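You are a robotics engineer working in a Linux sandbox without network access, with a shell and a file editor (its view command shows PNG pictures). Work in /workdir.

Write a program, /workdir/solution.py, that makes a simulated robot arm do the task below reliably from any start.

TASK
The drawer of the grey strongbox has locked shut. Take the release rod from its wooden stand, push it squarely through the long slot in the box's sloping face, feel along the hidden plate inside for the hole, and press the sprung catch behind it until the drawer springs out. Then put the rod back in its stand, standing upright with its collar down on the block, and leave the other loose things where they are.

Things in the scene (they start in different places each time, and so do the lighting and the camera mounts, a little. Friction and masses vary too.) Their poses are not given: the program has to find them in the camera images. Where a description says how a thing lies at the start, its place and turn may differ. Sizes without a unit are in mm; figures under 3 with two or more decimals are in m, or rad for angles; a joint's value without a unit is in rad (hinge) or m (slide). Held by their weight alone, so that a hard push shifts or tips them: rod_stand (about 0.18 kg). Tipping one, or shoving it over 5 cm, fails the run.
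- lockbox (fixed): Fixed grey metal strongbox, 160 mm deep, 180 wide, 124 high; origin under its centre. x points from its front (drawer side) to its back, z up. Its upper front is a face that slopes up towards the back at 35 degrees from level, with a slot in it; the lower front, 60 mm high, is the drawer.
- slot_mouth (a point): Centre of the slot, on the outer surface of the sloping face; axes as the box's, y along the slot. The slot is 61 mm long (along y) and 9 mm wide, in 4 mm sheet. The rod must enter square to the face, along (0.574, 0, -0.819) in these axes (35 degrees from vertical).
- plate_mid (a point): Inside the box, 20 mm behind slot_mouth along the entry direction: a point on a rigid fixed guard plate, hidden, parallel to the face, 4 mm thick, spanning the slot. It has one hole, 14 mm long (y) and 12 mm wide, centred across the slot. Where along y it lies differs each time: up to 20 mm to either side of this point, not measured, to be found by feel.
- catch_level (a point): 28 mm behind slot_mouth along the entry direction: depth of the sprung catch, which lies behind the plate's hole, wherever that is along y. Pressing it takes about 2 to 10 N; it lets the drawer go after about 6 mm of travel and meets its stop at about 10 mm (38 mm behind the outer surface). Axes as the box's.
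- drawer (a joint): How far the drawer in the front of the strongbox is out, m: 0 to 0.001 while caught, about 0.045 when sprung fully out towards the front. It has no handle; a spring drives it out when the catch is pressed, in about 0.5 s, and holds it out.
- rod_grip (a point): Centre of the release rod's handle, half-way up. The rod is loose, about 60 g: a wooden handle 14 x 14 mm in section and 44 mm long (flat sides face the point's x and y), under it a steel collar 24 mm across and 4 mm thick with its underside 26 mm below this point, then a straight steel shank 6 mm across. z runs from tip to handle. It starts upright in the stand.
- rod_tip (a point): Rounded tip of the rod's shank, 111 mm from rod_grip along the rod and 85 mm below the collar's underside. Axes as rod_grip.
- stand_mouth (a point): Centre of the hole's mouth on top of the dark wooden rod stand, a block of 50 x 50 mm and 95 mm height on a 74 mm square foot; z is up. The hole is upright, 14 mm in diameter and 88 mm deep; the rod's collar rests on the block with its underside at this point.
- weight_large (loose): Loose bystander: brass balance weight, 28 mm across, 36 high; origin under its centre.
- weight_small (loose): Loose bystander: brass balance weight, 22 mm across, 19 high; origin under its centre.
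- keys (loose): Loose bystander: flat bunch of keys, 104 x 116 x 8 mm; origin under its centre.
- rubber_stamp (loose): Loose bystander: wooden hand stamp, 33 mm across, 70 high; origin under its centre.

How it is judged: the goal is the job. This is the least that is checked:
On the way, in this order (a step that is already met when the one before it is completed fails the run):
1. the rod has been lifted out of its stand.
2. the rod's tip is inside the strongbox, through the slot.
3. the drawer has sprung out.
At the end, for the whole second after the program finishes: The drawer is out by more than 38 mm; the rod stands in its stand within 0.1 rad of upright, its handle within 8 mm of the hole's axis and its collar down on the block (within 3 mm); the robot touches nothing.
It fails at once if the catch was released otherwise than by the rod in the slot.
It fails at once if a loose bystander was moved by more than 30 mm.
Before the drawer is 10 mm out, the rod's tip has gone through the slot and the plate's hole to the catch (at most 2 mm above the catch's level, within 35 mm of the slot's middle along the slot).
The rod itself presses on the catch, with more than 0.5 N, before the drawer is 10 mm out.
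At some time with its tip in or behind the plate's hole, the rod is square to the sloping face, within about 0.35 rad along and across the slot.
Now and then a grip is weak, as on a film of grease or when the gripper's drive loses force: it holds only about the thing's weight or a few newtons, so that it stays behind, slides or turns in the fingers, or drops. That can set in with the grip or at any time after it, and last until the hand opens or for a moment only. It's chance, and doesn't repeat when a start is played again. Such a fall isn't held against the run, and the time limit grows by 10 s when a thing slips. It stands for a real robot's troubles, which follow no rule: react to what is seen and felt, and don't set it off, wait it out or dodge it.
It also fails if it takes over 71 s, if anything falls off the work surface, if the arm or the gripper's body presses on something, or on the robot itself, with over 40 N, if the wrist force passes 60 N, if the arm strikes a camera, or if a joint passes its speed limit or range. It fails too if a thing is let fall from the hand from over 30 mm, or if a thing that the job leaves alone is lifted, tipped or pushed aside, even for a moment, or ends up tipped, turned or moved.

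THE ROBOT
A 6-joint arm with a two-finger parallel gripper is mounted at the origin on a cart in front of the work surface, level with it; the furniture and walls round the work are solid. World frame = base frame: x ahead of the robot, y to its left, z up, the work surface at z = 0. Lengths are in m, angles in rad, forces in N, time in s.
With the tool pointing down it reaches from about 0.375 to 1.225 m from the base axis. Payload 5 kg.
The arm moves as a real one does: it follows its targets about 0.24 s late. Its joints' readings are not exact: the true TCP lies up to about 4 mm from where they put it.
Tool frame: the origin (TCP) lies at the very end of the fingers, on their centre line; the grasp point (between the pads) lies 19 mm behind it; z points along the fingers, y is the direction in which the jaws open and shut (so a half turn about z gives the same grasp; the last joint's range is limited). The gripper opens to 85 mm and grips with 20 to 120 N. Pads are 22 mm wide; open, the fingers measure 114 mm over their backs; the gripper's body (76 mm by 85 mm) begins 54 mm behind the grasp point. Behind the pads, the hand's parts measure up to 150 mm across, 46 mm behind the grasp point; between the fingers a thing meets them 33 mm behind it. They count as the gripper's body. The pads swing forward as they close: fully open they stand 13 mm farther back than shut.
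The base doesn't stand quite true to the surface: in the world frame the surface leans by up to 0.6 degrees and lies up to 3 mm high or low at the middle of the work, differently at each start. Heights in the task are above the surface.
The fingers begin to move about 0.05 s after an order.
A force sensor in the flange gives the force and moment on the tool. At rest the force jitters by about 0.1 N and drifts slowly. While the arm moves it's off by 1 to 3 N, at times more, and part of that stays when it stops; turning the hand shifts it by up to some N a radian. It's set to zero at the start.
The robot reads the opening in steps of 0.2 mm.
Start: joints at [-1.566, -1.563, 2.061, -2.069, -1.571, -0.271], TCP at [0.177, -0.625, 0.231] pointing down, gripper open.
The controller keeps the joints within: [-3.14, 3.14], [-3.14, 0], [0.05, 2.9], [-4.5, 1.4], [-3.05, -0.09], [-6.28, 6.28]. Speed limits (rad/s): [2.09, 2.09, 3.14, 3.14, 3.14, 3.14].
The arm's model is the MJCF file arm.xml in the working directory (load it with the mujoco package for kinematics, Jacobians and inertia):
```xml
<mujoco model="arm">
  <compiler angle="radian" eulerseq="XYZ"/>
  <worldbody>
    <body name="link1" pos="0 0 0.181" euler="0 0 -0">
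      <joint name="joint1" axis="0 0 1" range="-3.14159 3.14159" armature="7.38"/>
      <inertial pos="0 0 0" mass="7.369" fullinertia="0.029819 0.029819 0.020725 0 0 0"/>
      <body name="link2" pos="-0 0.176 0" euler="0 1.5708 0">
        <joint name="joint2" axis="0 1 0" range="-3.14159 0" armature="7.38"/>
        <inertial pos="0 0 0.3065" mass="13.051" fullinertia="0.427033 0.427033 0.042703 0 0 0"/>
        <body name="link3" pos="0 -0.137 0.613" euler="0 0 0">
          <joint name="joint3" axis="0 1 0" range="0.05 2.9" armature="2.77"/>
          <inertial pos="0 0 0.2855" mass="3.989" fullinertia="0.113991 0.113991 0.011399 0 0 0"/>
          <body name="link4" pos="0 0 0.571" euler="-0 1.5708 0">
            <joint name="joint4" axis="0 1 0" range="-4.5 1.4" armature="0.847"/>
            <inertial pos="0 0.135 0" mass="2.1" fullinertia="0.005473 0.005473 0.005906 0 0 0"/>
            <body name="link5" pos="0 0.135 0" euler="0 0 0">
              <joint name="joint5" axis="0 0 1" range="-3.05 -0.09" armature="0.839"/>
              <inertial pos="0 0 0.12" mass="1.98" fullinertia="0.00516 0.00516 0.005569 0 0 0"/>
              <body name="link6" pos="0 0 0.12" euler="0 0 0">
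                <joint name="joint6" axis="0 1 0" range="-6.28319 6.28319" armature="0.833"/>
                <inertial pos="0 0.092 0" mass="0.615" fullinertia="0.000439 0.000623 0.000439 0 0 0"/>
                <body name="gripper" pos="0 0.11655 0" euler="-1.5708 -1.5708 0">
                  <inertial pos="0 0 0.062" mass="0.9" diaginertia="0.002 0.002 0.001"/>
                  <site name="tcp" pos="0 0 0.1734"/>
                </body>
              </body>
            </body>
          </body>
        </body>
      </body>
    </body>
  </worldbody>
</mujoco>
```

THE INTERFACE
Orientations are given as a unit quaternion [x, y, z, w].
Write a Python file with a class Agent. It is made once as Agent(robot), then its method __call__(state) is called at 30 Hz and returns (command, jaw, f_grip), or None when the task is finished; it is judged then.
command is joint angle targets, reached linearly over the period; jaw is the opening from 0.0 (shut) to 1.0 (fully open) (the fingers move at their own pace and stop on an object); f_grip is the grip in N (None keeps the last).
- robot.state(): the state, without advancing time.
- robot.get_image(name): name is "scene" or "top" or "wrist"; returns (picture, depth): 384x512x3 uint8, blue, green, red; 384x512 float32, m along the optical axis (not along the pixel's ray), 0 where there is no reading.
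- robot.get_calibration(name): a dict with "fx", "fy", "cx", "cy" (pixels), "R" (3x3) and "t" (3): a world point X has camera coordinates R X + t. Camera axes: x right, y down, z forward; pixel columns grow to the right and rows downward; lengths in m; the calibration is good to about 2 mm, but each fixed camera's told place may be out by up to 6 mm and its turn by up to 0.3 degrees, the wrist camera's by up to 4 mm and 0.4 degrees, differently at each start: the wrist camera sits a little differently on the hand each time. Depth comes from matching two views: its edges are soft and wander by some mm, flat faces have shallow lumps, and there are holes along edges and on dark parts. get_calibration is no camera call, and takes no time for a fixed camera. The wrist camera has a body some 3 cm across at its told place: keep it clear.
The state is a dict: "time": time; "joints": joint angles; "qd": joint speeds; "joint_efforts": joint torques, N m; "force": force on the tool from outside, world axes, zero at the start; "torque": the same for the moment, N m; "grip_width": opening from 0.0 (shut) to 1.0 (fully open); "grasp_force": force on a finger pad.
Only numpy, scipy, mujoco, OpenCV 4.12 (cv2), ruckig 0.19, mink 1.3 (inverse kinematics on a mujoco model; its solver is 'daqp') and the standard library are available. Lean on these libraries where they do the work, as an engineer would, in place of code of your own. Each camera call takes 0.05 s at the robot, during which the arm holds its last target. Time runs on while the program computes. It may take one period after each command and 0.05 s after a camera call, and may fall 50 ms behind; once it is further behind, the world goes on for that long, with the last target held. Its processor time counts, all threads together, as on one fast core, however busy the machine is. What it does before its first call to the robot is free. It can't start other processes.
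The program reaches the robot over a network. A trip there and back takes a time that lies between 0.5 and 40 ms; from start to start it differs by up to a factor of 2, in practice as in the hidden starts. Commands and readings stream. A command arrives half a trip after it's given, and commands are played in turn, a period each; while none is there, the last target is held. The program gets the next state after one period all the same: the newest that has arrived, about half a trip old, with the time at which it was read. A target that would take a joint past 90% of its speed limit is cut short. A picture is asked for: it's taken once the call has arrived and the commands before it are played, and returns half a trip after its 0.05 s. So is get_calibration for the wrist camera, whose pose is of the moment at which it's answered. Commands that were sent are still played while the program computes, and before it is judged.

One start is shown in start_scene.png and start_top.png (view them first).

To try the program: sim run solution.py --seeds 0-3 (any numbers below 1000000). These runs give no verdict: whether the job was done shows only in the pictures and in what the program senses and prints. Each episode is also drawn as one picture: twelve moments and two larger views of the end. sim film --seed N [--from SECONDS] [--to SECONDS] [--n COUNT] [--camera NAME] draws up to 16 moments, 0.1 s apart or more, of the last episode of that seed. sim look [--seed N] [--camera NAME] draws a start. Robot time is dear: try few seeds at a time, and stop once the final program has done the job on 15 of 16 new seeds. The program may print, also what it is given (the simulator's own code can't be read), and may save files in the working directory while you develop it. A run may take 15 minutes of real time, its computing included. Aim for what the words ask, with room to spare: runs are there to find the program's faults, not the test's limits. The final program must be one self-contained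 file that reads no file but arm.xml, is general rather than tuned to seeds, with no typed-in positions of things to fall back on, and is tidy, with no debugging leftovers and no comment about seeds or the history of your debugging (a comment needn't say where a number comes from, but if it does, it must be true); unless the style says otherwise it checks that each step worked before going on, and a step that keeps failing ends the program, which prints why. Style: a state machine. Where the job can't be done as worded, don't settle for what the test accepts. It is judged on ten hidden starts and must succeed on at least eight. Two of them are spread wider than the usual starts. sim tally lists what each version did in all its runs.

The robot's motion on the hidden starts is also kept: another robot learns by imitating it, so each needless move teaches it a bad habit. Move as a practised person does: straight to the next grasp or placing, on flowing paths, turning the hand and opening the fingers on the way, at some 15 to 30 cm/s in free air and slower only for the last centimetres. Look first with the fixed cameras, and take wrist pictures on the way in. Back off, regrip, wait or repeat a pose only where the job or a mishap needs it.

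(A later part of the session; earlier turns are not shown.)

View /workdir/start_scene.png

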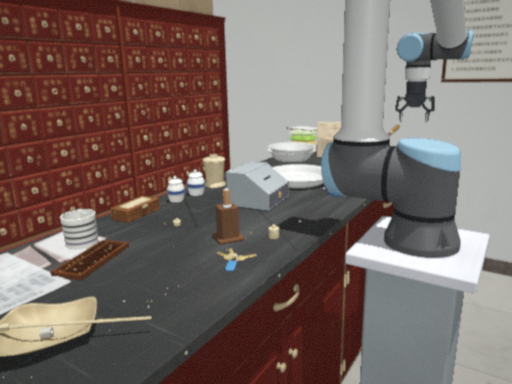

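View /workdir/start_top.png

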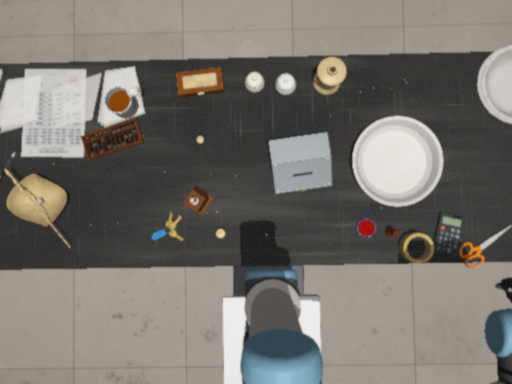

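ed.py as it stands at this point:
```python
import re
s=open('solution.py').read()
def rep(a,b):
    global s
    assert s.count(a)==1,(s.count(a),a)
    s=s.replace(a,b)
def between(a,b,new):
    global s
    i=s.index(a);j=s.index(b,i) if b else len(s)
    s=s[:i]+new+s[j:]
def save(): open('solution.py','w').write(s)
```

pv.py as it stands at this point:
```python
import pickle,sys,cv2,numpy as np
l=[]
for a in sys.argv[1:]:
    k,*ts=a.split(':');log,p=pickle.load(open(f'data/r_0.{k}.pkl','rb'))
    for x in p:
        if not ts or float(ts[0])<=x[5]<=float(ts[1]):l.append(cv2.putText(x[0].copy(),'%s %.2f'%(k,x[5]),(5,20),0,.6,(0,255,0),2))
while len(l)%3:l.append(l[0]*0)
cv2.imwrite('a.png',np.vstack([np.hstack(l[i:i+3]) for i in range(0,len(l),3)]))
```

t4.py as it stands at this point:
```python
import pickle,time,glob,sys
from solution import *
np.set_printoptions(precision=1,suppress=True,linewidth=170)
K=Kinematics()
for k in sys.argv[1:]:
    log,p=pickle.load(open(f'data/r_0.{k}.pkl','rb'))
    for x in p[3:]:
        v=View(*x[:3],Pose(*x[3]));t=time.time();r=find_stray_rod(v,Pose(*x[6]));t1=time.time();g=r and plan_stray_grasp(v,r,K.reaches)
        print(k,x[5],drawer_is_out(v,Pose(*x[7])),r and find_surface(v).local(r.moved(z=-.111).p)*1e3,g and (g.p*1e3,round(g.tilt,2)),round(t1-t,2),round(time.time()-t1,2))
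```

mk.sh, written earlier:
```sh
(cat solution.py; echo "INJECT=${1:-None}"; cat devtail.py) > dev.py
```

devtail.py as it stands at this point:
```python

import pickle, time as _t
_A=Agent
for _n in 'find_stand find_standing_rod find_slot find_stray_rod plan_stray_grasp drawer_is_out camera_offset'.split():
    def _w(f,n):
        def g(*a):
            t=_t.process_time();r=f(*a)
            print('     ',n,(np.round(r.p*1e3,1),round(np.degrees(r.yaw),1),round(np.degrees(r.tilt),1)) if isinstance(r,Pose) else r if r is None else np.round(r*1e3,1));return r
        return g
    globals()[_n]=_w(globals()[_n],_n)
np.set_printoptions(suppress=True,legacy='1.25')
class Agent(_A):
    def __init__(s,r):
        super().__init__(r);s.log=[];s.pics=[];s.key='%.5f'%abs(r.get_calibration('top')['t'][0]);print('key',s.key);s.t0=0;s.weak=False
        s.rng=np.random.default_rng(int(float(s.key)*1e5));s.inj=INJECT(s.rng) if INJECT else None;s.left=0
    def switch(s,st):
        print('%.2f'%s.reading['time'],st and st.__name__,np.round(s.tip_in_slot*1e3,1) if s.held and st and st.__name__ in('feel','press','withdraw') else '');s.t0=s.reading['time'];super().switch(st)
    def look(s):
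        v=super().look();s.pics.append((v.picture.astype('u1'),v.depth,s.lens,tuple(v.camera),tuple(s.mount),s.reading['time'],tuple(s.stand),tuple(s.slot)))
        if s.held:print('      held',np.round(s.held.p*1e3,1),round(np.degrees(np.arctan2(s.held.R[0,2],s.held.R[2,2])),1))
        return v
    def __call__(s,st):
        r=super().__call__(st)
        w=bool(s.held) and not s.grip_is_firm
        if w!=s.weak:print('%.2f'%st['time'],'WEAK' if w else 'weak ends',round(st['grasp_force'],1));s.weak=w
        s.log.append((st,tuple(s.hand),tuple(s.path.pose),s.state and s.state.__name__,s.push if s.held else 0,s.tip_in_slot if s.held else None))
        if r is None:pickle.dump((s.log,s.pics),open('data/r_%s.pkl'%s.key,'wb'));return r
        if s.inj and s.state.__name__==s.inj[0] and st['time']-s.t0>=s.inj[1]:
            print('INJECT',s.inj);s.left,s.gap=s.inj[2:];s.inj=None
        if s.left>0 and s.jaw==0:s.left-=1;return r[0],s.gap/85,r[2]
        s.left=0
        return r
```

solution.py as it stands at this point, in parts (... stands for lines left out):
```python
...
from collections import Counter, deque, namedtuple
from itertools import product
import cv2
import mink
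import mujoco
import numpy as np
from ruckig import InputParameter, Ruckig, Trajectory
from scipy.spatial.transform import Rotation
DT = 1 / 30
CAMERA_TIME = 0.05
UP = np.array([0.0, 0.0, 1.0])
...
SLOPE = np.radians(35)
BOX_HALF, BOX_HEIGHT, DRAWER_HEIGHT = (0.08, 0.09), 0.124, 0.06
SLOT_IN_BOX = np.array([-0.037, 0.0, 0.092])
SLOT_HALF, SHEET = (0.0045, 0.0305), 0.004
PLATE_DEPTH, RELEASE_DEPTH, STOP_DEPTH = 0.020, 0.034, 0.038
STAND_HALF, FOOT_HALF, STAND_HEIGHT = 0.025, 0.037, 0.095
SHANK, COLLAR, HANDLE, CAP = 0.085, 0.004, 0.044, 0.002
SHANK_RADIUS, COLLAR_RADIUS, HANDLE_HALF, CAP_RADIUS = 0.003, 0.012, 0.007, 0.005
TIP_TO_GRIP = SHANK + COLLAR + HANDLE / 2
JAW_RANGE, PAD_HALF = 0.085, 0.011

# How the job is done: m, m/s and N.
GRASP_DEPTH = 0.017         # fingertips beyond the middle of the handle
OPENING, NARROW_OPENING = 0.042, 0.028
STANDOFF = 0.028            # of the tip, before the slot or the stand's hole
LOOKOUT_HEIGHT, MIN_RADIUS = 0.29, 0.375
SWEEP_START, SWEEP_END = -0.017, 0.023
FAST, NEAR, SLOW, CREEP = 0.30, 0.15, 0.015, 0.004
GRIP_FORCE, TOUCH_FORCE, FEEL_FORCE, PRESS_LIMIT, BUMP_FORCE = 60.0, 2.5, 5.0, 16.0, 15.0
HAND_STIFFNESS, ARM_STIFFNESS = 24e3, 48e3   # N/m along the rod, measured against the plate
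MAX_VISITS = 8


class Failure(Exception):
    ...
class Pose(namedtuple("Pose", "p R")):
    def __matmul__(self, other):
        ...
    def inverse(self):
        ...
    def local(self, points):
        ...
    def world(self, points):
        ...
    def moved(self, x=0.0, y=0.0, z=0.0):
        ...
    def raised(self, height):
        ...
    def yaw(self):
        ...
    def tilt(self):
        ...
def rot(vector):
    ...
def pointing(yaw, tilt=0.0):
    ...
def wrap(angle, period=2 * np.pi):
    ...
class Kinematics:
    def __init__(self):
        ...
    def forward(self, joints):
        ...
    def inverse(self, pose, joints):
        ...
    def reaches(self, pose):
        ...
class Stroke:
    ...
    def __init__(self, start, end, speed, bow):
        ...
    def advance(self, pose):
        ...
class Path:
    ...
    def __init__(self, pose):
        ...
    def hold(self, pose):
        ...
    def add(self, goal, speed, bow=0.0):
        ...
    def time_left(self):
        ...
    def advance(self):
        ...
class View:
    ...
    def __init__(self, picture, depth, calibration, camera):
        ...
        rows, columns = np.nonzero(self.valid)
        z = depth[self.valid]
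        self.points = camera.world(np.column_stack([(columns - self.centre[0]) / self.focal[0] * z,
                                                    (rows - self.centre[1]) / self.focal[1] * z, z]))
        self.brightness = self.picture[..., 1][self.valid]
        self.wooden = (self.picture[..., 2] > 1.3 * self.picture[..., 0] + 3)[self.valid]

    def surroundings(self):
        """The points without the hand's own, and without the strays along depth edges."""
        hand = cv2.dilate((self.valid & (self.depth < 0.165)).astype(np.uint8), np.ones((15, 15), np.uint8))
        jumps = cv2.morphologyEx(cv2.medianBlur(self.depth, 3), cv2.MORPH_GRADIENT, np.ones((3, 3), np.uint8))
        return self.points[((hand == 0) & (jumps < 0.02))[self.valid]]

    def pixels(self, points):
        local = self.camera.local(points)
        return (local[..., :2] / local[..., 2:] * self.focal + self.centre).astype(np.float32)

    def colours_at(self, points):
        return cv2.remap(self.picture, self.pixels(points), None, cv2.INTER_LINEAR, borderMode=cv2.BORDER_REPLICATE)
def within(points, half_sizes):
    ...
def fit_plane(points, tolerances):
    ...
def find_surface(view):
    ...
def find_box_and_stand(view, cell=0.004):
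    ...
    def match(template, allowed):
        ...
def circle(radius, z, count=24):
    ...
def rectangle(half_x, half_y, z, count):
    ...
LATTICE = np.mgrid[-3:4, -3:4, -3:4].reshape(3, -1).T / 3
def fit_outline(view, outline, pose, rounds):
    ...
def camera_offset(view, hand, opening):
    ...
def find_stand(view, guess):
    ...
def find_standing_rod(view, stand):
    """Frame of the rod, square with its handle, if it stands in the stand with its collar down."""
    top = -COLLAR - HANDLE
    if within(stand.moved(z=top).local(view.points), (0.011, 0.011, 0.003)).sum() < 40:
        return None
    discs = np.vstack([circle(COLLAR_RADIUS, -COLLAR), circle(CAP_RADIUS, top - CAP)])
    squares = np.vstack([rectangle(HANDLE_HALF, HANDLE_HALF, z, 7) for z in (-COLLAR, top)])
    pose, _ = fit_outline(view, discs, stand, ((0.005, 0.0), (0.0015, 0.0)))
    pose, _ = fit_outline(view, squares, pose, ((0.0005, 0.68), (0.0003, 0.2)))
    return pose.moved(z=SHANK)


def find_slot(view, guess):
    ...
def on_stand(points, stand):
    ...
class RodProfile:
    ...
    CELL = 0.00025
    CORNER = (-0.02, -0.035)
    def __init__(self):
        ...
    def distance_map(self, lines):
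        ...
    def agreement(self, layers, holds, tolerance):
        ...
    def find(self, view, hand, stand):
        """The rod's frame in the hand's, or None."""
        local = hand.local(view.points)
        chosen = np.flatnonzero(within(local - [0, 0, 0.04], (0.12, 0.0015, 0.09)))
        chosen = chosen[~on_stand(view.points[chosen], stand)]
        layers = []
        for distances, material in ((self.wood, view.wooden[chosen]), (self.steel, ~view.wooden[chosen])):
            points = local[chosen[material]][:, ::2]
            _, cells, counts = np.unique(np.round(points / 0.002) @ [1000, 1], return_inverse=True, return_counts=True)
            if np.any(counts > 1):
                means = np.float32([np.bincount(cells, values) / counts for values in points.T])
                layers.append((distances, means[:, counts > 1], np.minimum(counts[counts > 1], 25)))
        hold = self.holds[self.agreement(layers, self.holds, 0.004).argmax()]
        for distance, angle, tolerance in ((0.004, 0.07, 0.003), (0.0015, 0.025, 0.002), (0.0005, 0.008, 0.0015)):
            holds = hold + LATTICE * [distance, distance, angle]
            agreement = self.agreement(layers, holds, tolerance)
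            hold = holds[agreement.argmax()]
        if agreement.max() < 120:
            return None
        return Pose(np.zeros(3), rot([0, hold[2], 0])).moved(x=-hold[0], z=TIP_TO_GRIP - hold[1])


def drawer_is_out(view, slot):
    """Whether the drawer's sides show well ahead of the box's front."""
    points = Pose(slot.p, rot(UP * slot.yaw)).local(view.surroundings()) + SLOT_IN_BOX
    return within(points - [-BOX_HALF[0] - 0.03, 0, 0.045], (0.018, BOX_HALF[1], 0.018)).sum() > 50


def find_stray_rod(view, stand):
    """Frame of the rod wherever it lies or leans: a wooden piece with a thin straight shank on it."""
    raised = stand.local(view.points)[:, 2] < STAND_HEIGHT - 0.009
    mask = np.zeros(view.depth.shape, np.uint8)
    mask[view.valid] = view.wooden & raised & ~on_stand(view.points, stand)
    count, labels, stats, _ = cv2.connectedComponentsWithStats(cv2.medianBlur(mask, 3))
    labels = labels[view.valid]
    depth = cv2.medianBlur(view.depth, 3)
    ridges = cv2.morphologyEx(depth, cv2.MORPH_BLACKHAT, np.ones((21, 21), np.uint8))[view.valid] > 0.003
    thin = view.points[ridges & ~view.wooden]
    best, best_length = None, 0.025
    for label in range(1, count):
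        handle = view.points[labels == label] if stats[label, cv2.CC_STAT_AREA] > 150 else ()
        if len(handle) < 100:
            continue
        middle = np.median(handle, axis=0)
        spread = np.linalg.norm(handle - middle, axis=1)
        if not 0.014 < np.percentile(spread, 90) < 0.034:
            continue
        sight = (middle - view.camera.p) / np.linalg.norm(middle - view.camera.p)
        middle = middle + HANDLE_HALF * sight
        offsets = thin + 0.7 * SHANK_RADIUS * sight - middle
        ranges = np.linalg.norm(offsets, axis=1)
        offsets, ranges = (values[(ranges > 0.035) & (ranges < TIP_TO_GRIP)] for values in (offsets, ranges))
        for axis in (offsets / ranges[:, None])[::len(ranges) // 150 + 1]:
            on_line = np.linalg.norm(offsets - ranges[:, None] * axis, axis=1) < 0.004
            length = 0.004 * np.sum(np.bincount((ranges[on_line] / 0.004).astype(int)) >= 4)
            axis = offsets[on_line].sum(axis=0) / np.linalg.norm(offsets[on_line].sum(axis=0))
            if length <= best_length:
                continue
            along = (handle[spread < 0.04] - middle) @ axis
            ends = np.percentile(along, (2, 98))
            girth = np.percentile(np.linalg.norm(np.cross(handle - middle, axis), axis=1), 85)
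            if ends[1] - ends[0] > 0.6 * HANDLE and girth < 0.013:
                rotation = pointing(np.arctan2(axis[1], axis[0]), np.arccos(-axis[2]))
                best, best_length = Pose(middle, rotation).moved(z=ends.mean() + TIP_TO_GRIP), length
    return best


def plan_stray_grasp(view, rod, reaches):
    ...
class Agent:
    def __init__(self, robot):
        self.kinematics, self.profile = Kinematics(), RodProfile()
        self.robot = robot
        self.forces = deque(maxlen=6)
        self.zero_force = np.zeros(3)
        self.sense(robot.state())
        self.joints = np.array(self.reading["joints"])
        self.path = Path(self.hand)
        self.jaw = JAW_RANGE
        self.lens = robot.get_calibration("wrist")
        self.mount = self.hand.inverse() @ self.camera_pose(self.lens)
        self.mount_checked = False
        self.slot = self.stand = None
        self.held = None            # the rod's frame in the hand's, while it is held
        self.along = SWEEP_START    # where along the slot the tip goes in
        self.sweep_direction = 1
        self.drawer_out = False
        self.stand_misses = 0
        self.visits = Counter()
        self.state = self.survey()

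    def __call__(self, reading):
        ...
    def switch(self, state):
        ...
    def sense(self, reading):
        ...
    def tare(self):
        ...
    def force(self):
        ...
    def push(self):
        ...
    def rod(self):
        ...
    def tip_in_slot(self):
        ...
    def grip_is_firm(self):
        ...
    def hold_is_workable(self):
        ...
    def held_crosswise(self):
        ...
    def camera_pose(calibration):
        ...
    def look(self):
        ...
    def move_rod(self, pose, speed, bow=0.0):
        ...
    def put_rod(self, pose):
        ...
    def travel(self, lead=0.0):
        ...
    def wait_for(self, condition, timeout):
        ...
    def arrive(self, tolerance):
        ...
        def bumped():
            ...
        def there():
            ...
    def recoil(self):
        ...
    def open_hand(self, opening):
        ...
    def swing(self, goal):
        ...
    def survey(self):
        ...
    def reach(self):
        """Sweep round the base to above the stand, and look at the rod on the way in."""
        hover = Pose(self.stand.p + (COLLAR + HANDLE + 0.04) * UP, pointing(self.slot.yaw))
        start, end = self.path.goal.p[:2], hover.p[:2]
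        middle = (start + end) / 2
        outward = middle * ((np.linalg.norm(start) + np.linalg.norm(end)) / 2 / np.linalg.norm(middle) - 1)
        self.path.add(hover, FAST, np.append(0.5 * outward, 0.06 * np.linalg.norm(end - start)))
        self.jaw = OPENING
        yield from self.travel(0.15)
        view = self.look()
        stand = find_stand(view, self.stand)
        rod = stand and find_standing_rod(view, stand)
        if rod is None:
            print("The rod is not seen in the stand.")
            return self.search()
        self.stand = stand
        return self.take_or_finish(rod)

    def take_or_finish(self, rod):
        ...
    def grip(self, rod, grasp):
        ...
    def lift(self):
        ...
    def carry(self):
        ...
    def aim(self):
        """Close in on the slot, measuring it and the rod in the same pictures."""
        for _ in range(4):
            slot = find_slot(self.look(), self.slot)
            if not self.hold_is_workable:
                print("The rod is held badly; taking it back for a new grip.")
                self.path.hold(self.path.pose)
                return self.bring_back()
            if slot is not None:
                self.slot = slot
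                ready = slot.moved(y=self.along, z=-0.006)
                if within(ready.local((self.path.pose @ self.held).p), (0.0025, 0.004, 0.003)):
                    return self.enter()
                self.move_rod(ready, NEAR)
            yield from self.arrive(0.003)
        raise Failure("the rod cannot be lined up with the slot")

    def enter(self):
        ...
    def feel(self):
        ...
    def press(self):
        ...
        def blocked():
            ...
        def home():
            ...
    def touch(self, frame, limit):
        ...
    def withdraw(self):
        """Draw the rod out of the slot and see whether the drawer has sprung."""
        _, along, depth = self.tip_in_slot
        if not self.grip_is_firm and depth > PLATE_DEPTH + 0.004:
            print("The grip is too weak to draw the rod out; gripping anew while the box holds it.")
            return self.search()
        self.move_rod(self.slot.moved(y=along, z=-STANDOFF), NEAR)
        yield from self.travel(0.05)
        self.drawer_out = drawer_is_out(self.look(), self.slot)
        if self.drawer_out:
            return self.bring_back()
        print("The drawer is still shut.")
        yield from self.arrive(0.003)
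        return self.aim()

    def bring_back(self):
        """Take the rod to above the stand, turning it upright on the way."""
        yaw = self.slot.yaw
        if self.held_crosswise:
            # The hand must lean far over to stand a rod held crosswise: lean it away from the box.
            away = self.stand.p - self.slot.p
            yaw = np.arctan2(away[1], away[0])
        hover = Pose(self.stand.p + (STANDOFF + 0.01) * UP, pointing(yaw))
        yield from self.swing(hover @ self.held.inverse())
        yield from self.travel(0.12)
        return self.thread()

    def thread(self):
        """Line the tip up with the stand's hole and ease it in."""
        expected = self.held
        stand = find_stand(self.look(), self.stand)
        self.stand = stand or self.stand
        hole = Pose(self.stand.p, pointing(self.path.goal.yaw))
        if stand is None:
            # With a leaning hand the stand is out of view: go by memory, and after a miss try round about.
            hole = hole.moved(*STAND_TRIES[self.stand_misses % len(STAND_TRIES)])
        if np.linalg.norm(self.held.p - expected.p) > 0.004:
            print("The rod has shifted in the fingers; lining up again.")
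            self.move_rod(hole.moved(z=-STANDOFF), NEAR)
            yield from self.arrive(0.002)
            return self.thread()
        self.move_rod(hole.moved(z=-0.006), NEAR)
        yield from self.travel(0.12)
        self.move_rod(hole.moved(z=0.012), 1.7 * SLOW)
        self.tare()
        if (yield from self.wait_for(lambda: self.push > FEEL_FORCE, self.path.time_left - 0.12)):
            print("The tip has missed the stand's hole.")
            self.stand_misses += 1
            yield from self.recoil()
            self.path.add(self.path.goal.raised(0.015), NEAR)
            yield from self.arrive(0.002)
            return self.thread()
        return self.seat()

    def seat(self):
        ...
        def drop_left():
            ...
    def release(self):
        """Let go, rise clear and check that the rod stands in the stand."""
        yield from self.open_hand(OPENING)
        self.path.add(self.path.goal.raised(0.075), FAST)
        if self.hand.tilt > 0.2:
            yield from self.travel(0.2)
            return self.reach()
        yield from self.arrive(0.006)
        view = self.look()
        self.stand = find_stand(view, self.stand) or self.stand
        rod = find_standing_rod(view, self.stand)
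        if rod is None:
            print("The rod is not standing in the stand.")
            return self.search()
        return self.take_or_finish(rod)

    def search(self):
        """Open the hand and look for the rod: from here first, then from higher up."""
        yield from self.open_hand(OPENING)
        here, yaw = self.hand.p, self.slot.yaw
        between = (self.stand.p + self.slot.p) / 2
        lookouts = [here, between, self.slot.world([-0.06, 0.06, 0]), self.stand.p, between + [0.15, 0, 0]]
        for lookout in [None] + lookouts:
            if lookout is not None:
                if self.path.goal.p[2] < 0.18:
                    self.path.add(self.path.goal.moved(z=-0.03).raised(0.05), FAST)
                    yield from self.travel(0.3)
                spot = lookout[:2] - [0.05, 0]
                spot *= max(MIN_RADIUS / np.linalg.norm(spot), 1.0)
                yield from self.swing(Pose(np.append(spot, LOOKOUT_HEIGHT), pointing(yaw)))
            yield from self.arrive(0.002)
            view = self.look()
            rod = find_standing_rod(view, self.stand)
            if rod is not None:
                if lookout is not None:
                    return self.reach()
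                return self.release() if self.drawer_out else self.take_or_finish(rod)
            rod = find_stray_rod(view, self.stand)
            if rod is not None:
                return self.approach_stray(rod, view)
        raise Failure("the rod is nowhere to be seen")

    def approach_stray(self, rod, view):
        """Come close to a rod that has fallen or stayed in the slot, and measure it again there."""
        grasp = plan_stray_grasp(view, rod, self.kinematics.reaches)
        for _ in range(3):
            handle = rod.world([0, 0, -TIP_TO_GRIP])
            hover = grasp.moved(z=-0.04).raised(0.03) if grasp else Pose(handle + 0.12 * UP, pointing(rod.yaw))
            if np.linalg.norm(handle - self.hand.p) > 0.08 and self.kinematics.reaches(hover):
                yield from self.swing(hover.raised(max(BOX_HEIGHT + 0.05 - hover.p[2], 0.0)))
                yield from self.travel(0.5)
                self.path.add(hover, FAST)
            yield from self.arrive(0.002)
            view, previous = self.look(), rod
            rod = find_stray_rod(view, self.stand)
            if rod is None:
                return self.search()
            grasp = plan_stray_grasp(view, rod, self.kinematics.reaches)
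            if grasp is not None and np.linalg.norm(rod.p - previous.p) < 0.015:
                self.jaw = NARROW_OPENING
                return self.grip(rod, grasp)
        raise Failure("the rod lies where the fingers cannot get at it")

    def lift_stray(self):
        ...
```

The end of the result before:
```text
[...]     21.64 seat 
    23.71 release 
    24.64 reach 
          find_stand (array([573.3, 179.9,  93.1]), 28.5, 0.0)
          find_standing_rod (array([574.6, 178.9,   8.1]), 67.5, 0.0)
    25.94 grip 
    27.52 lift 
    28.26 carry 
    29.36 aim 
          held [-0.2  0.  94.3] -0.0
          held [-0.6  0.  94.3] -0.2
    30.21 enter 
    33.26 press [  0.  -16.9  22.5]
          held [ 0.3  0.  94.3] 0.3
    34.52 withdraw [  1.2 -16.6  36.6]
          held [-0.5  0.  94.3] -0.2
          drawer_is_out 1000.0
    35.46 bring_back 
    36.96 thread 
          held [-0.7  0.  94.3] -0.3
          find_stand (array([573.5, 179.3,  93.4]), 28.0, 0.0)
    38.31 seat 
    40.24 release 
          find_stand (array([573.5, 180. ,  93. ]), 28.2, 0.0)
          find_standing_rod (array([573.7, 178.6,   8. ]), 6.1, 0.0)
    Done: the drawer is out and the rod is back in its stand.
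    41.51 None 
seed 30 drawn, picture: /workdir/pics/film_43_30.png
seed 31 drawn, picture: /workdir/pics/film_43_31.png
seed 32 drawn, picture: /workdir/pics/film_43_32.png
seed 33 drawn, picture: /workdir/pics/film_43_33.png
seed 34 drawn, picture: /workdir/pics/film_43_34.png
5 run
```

```bash
cd /workdir; sed -i 's/if r is None:pickle.dump\(.*\);return r/if r is None or st["time"]>60:pickle.dump\1;return None/' devtail.py; python - <<'E'
from ed import *
rep("SWEEP_START,","STAND_TRIES = ((0.0, 0.0), (0.005, 0.0), (-0.005, 0.0), (0.0, 0.005), (0.0, -0.005))\nSWEEP_START,")
save()
E
sim film --seed 31 --from 36 --to 38.2 --n 4 --camera wrist; python pv.py 02940:3:4 02940:13:13.5 02940:28:30 04066:12:16.2
```

View /workdir/a.png

```bash
cd /workdir; cp $(ls -t pics/part_*_31.png | head -1) b.png
```

View /workdir/b.png

```text
picture: /workdir/pics/part_1_31.png
```

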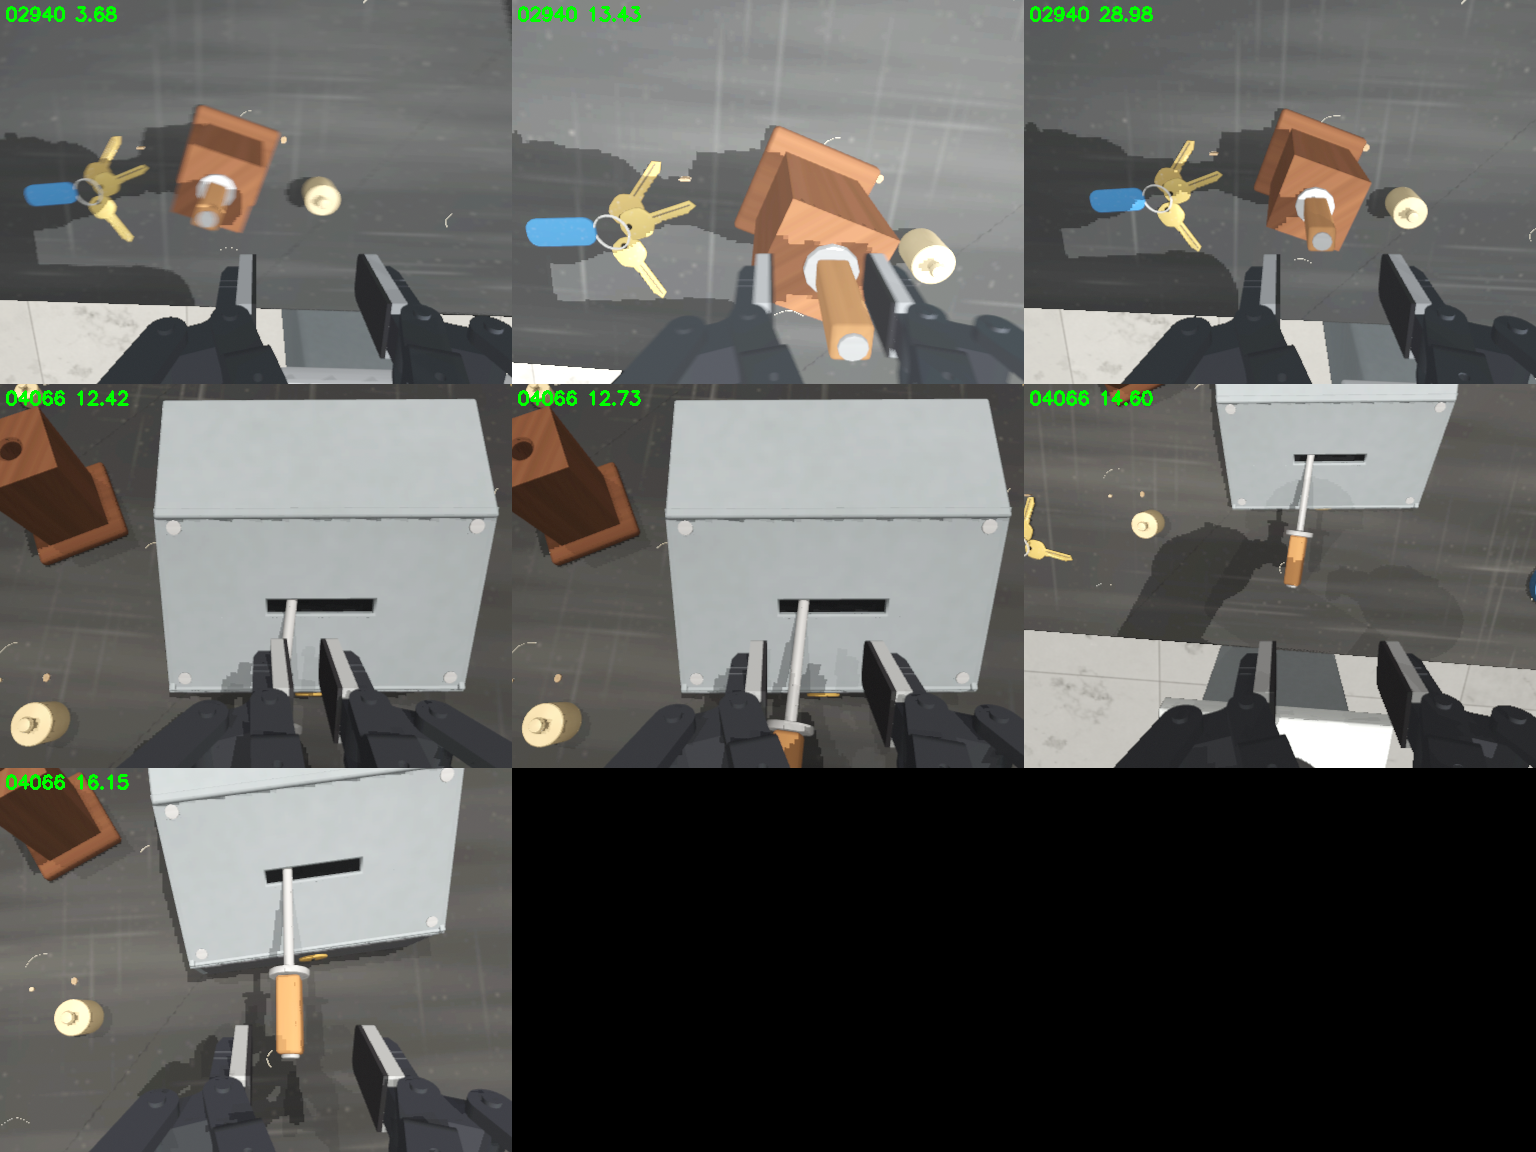

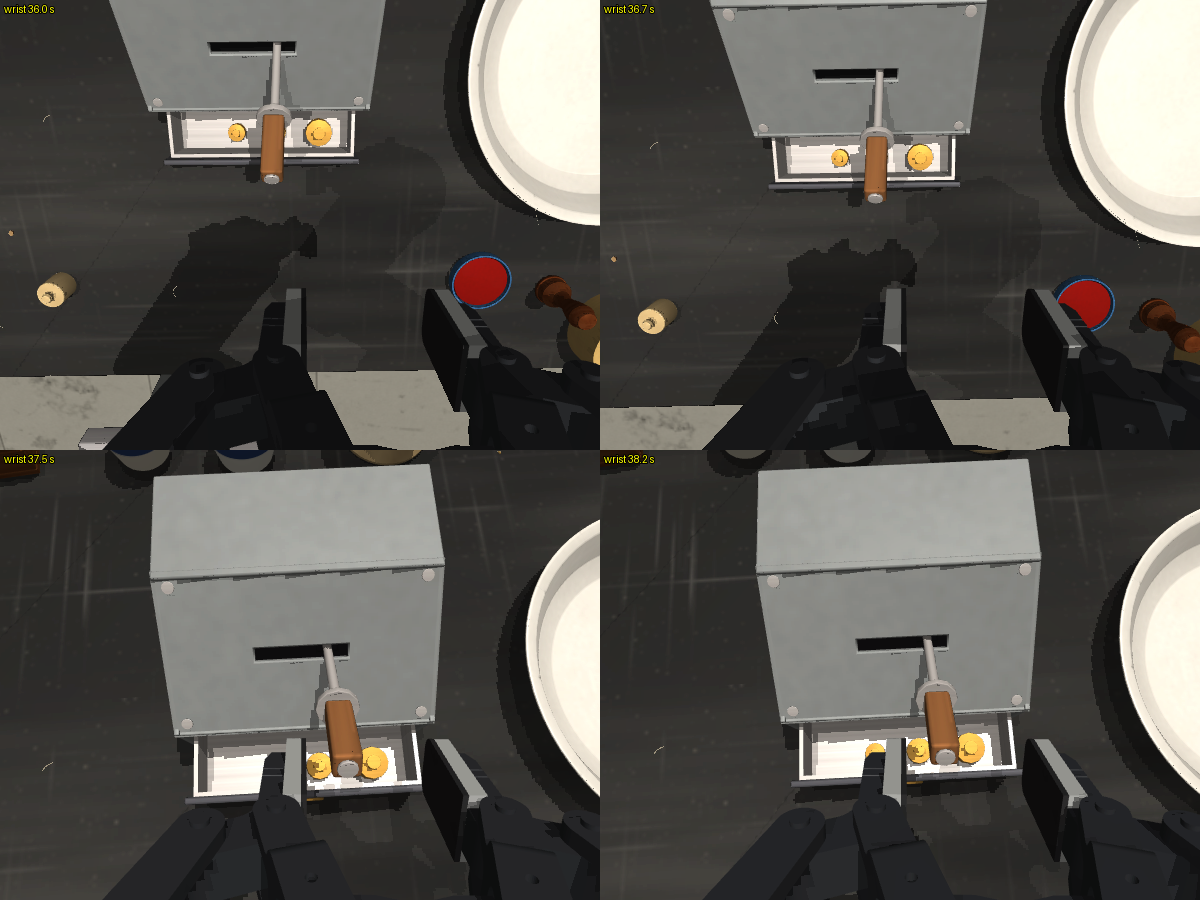

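```bash
cd /workdir; cat > e7.py <<'E'
from ed import *
between("    def surroundings(self):","    def pixels",'''    def off_edges(self):
        """Which points lie clear of the jumps in depth, where readings stray."""
        jumps = cv2.morphologyEx(cv2.medianBlur(self.depth, 3), cv2.MORPH_GRADIENT, np.ones((3, 3), np.uint8))
        return jumps[self.valid] < 0.012

    def surroundings(self):
        """The sound points that are not the hand's own."""
        hand = cv2.dilate((self.valid & (self.depth < 0.165)).astype(np.uint8), np.ones((15, 15), np.uint8))
        return self.points[(hand[self.valid] == 0) & self.off_edges()]

''')
rep("def find_stray_rod(view, stand):","def find_stray_rod(view, stand, dismissed=()):")
rep("view.wooden & raised & ~on_stand","view.wooden & raised & view.off_edges() & ~on_stand")
rep("        if not 0.014 < np.percentile(spread, 90) < 0.034:","        if not 0.014 < np.percentile(spread, 90) < 0.03 or any(np.linalg.norm(middle - place) < 0.03 for place in dismissed):")
rep('''            rod = find_stray_rod(view, self.stand)
            if rod is not None:''','''            rod = find_stray_rod(view, self.stand, self.dismissed)
            if rod is not None:''')
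rep('''            if rod is None:
                return self.search()
            grasp = plan''','''            if rod is None:
                print("From close by, that is not the rod.")
                self.dismissed.append(handle)
                return self.search()
            grasp = plan''')
rep("        self.stand_misses = 0\n","        self.stand_misses = 0\n        self.dismissed = []         # places of things that were mistaken for the lost rod\n")
rep("        hold = self.holds[self.agreement","        if len(layers) < 2:\n            return None\n        hold = self.holds[self.agreement")
rep('''    if within(stand.moved(z=top).local(view.points), (0.011, 0.011, 0.003)).sum() < 40:
        return None
''','''    end = stand.moved(z=top - CAP / 2).local(view.points)
    end = end[within(end, (0.016, 0.016, 0.003))]
    if len(end) < 40:
        return None
''')
rep("fit_outline(view, discs, stand, ((0.005, 0.0), (0.0015, 0.0)))","fit_outline(view, discs, stand.moved(*np.median(end[:, :2], axis=0)), ((0.0036, 0.0), (0.0012, 0.0)))")
rep("yield from self.travel(0.15)\n        view","yield from self.travel(0.08)\n        view")
rep("yield from self.travel(0.12)\n        return self.thread()","yield from self.travel(0.08)\n        return self.thread()")
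rep('''self.slot)
        if self.drawer_out:
            return self.bring_back()
''','''self.slot)
        if self.slot.local((self.path.goal @ self.held).p)[2] > 0.006 - STANDOFF:
            print("The rod has slid down in the fingers; drawing it farther out.")
            self.move_rod(self.slot.moved(y=along, z=-STANDOFF - 0.015), NEAR)
            yield from self.arrive(0.005)
        if self.drawer_out:
            return self.bring_back()
''')
save()
s=open('devtail.py').read()
s=s.replace("        if s.left>0 and s.jaw==0:","        s.nf=getattr(s,'nf',0)+1 if st['grasp_force']<.05 else 0\n        if s.left>0 and s.jaw==0 and s.nf<6:")
open('devtail.py','w').write(s)
E
python e7.py; python t4.py 04066 05275 04141 | cut -c1-70; sh mk.sh "lambda r:(['carry','bring_back'][r.integers(2)],r.uniform(.5,1.4),5,20)"; sim run dev.py --seeds 22-23 | grep -v -e camera_off -e find_slot | sed -n '/^seed/,+1p;/INJECT/,/None $/p'
sh mk.sh "lambda r:(['feel','feel','feel','press','press','withdraw'][r.integers(6)],r.uniform(.1,.6),900,r.uniform(13.9,14.05))"; for s in 31 3 6 8; do sim run dev.py --seeds $s-$s | grep -v -e camera_off -e find_slot | sed -n '/^seed/,+1p;/INJECT/,/None $/p'; done
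```

```text
04066 12.4167 False None None 0.01 0.01
04066 12.7333 False None None 0.01 0.01
04066 14.6 False [400.9  -2.7 105. ] (array([405.8,  -2.5,  92.9]), np
04066 16.15 False [398.8  -2.3 105.1] (array([404. ,  -2.1,  93.8]), n
04066 18.55 False [395.5  -5.3 208.6] (array([402.4,  -4.6, 196.6]), n
04066 20.2417 False [559.7 158.6 254.7] (array([558.5, 159.7, 240.8]),
04066 25.9417 False [578. 181. 123.] (array([578.3, 188.6, 111.2]), np
04066 29.3583 False [466.9  50.3 257.5] (array([471.4,  51.5, 245.4]),
04066 30.2083 False [420.  -13.  193.2] (array([426.7, -11.6, 182.5]),
04066 34.525 True [444.7 -11.8 157. ] (array([451.4, -10.6, 145.8]), n
04066 35.4583 True [416.2 -15.2 198.5] (array([422.9, -13.8, 187.5]), 
04066 36.9583 True [558.8 154.5 254.1] (array([558.5, 156.1, 240.6]), 
04066 41.5083 False [578.5 178.6 124.2] (array([579.2, 186. , 112.4]),
05275 12.9917 True [558.6 -87.3 155.9] (array([564.5, -89. , 144.5]), 
05275 13.875 True [530.7 -80.4 197.4] (array([536.2, -82.3, 186.6]), n
05275 15.825 False [563.2 291.7 249.2] (array([561.9, 291.4, 238. ]), 
05275 19.7083 False [565.8 317.3 123.2] (array([568.2, 323.1, 114.5]),
04141 12.8083 False [392.2 125.8 246.3] (array([398.1, 127.6, 236.3]),
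04141 13.6833 False [420.4  38.1 192.1] (array([428.4,  40.5, 183.8]),
04141 16.6667 False [438.7  34.8 170. ] (array([446.4,  37.2, 161.1]),
04141 17.6417 False [419.7  28.8 198.2] (array([427.8,  31.2, 189.6]),
04141 19.5583 False [425.2 383.2 252.1] (array([426.7, 383.8, 240.6]),
04141 23.525 False [426.8 415.3 124.9] (array([430.4, 409.2, 115.4]), 
seed 22: ran (22.78 s, 0.43 s of it while the program computed)
  peaks (forces smoothed over 0.04 s; joint_speed as a share of its limit): {'wrist_N': 7.73, 'joint_speed': 0.43}
    INJECT ('bring_back', 0.9643337385412418, 5, 20)
    15.53 WEAK 0.0
    The rod has slipped out of the fingers.
    15.80 search 
    15.80 weak ends 0.0
          find_standing_rod None
          find_stray_rod (array([502.9,  79.6,  16.9]), -5.9, 95.4)
    16.33 approach_stray 
          plan_stray_grasp None
          find_stray_rod (array([502.7,  81.4,   8.7]), -4.7, 91.0)
          plan_stray_grasp None
          find_stray_rod (array([503.1,  79.7,  15.4]), -5.5, 94.4)
          plan_stray_grasp None
          find_stray_rod (array([503. ,  79.4,  11.5]), -5.8, 92.5)
          plan_stray_grasp None
    Giving up: the rod lies where the fingers cannot get at it.
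seed 23: ran (34.43 s, 0.76 s of it while the program computed)
seed 23: ran (34.43 s, 0.76 s of it while the program computed)
  peaks (forces smoothed over 0.04 s; joint_speed as a share of its limit): {'wrist_N': 11.64, 'joint_speed': 0.68}
  peaks (forces smoothed over 0.04 s; joint_speed as a share of its limit): {'wrist_N': 11.64, 'joint_speed': 0.68}
  printed:
    key 0.00156
    0.02 reach 
          find_stand (array([514.5, 378.1, 100.2]), 83.8, 0.0)
          find_standing_rod (array([514. , 378.4,  15.2]), 74.6, 0.0)
    4.45 grip 
    5.99 lift 
    6.72 carry 
    8.43 aim 
          held [ 0.6  0.  94.8] 0.3
          held [ 0.2  0.  94.7] 0.1
    9.18 enter 
    12.27 press [ -0.1 -17.   22.5]
          held [ 0.6  0.  94.8] 0.3
    13.50 withdraw [  0.5 -17.   36.7]
          held [ 0.4  0.  95. ] 0.1
          drawer_is_out 1000.0
    14.38 bring_back 
    INJECT ('bring_back', 0.5040151583632404, 5, 20)
    15.01 WEAK 0.0
    The rod has slipped out of the fingers.
    15.28 search 
    15.28 weak ends 0.0
          find_standing_rod None
          find_stray_rod (array([517.8, -17.7,  62.8]), 89.2, 107.9)
    15.81 approach_stray 
          plan_stray_grasp None
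          find_stray_rod (array([516.9, -15.5,  18.8]), 9.8, 91.8)
          plan_stray_grasp (array([408.8, -34.1,  11.6]), 9.8, 18.3)
          find_stray_rod (array([514.5, -19.4,  28.1]), 8.4, 96.1)
          plan_stray_grasp (array([406.6, -35.4,  12.4]), 8.4, 18.3)
    20.93 grip 
    22.30 lift_stray 
          held [110.1   0.   21.7] 77.6
          drawer_is_out 1000.0
    23.53 bring_back 
    25.62 thread 
          held [110.1   0.   21.4] 77.7
          find_stand None
    26.97 seat 
    30.00 release 
    30.93 reach 
          find_stand (array([514.6, 378.2, 100. ]), 83.4, 0.0)
          find_standing_rod (array([515.9, 374.7,  15. ]), 100.2, 0.0)
    Done: the drawer is out and the rod is back in its stand.
    32.97 None 
seed 22 drawn, picture: /workdir/pics/film_45_22.png
seed 23 drawn, picture: /workdir/pics/film_45_23.png
seed 31: ran (29.17 s, 0.32 s of it while the program computed)
  peaks (forces smoothed over 0.04 s; joint_speed as a share of its limit): {'wrist_N': 11.22, 'joint_speed': 0.43}
    INJECT ('withdraw', 0.18763905540026374, 900, 13.995567891572325)
    16.56 WEAK 15.1
          held [ 0.9  0.  95. ] 0.8
          drawer_is_out 1000.0
    17.12 bring_back 
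    The rod has slipped out of the fingers.
    17.30 search 
    17.30 weak ends 0.0
          find_standing_rod None
          find_stray_rod (array([ 617.7, -119.3,   75.2]), -2.6, 46.2)
    17.63 approach_stray 
          plan_stray_grasp (array([ 544.5, -115.9,  142.2]), -2.6, 35.0)
          find_stray_rod (array([ 618.3, -118.7,   75.8]), -2.0, 46.6)
          plan_stray_grasp (array([ 544.6, -116.1,  142.3]), -2.0, 35.0)
    17.63 grip 
    19.23 lift_stray 
          held [21.9  0.  99.6] 12.8
          drawer_is_out 1000.0
    20.43 bring_back 
    22.74 thread 
          held [21.7  0.  99.7] 12.6
          find_stand (array([526.5, 381.7,  98.8]), 6.5, 0.0)
    24.09 seat 
    26.16 release 
    27.09 reach 
          find_stand (array([526. , 383. ,  98.6]), 5.6, 0.0)
          find_standing_rod (array([526.1, 381.1,  13.6]), 0.3, 0.0)
    Done: the drawer is out and the rod is back in its stand.
    27.73 None 
seed 31 drawn, picture: /workdir/pics/film_46_31.png
1 run
seed 3: ran (44.09 s, 0.42 s of it while the program computed)
  peaks (forces smoothed over 0.04 s; joint_speed as a share of its limit): {'wrist_N': 10.14, 'joint_speed': 0.64}
    INJECT ('feel', 0.3399838387670122, 900, 13.99833520417474)
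    12.17 WEAK 4.8
    12.47 feel [ 0.  -9.4 21.9]
    13.60 feel [ 0.1  1.7 23. ]
    No hole was felt on this sweep.
    15.03 feel [-0.  19.3 23.9]
    The rod has slipped out of the fingers.
    16.40 search 
    16.40 weak ends 0.0
          find_standing_rod None
          find_stray_rod (array([523.4, -61.7,  67.9]), -1.2, 44.2)
    16.73 approach_stray 
          plan_stray_grasp (array([452.9, -60.2, 137.7]), -1.2, 35.0)
          find_stray_rod (array([525.1, -53.8,  69.6]), 4.4, 45.6)
          plan_stray_grasp (array([452.8, -59.4, 137.4]), 4.4, 35.0)
    16.73 grip 
    17.91 lift_stray 
          held [22.3  0.  98.5] 12.5
          drawer_is_out 0.0
    19.14 bring_back 
    21.18 thread 
          held [22.2  0.  98.7] 12.3
          find_stand (array([512.4, 350.4,  95.9]), 82.3, 0.0)
    22.51 seat 
    24.51 release 
    25.41 reach 
          find_stand (array([512.3, 350.9,  95.9]), 82.0, 0.0)
          find_standing_rod (array([512.9, 350.8,  10.9]), 91.1, 0.0)
    26.04 grip 
    27.62 lift 
    28.35 carry 
    29.98 aim 
          held [ 0.4  0.  94.7] 0.4
          held [ 0.5  0.  94.7] 0.5
    30.78 enter 
    33.85 press [-0.1  2.5 22.5]
          held [ 0.2  0.  94.7] 0.3
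    35.08 withdraw [-0.2  2.6 36.6]
          held [ 0.4  0.  94.7] 0.5
          drawer_is_out 1000.0
    36.01 bring_back 
    38.01 thread 
          held [ 0.5  0.  95. ] 0.5
          find_stand (array([512.1, 350.1,  96.3]), 82.1, 0.0)
    39.34 seat 
    41.41 release 
          find_stand (array([511.8, 350.9,  95.9]), 81.8, 0.0)
          find_standing_rod (array([512.4, 350.1,  10.9]), 91.0, 0.0)
    Done: the drawer is out and the rod is back in its stand.
    42.64 None 
seed 3 drawn, picture: /workdir/pics/film_47_3.png
1 run
seed 6: ran (26.3 s, 0.3 s of it while the program computed)
  peaks (forces smoothed over 0.04 s; joint_speed as a share of its limit): {'wrist_N': 11.25, 'joint_speed': 0.38}
    INJECT ('press', 0.5280723848210458, 900, 14.001126051493657)
    14.77 WEAK 13.8
          held [-1.8  0.  94.3] -0.4
    15.37 withdraw [ 0.8 -5.9 36.5]
    The grip is too weak to draw the rod out; gripping anew while the box holds it.
    15.37 search 
    15.37 weak ends 13.3
          find_standing_rod None
          find_stray_rod (array([581.6,  16.5,  75.8]), -8.8, 43.8)
    15.73 approach_stray 
          plan_stray_grasp (array([512.5,  27.3, 146.1]), -8.8, 35.0)
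          find_stray_rod (array([576.6,  11.8,  68.7]), -18.1, 41.5)
          plan_stray_grasp (array([513.3,  32.5, 142. ]), -18.1, 35.0)
    15.73 grip 
    17.15 lift_stray 
    17.42 WEAK 19.1
    17.55 weak ends 61.4
          held [21.3  0.  98.6] 12.6
          drawer_is_out 1000.0
    18.35 bring_back 
    19.97 thread 
          held [21.3  0.  98.7] 12.6
          find_stand (array([482.9, 331.3, 100.8]), 58.9, 0.0)
    21.32 seat 
    23.28 release 
    24.22 reach 
          find_stand (array([482.2, 332.1, 100.7]), 58.5, 0.0)
          find_standing_rod (array([483.9, 331.2,  15.7]), 84.5, 0.0)
    Done: the drawer is out and the rod is back in its stand.
    24.85 None 
seed 6 drawn, picture: /workdir/pics/film_48_6.png
1 run
seed 8: ran (24.92 s, 0.18 s of it while the program computed)
  peaks (forces smoothed over 0.04 s; joint_speed as a share of its limit): {'wrist_N': 11.31, 'joint_speed': 0.48}
    INJECT ('feel', 0.27678584004128637, 900, 13.908226320011432)
    11.72 WEAK 18.7
    13.05 press [-0.1  2.  22.7]
          held [-0.6  0.  94.5] -0.2
    14.28 withdraw [-0.4  2.2 36.4]
    The grip is too weak to draw the rod out; gripping anew while the box holds it.
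    14.28 search 
    14.28 weak ends 18.1
          find_standing_rod None
          find_stray_rod (array([604.8, -44.1,  69.3]), 15.3, 41.9)
    14.59 approach_stray 
          plan_stray_grasp (array([540. , -61.9, 142.1]), 15.3, 35.0)
          find_stray_rod (array([606. , -44.8,  69.6]), 18.5, 41.4)
          plan_stray_grasp (array([542.8, -65.9, 143. ]), 18.5, 35.0)
    14.59 grip 
    15.85 lift_stray 
          held [16.1  0.  99.3] 11.3
          drawer_is_out 1000.0
    17.05 bring_back 
    18.93 thread 
          held [16.2  0.  99.3] 11.5
          find_stand (array([475.3, 287.6,  96.2]), 71.8, 0.0)
    20.28 seat 
    22.25 release 
          find_stand (array([475.6, 287.2,  96.1]), 71.7, 0.0)
          find_standing_rod (array([475.7, 287.7,  11.1]), 66.4, 0.0)
    Done: the drawer is out and the rod is back in its stand.
    23.48 None 
seed 8 drawn, picture: /workdir/pics/film_49_8.png
1 run
```

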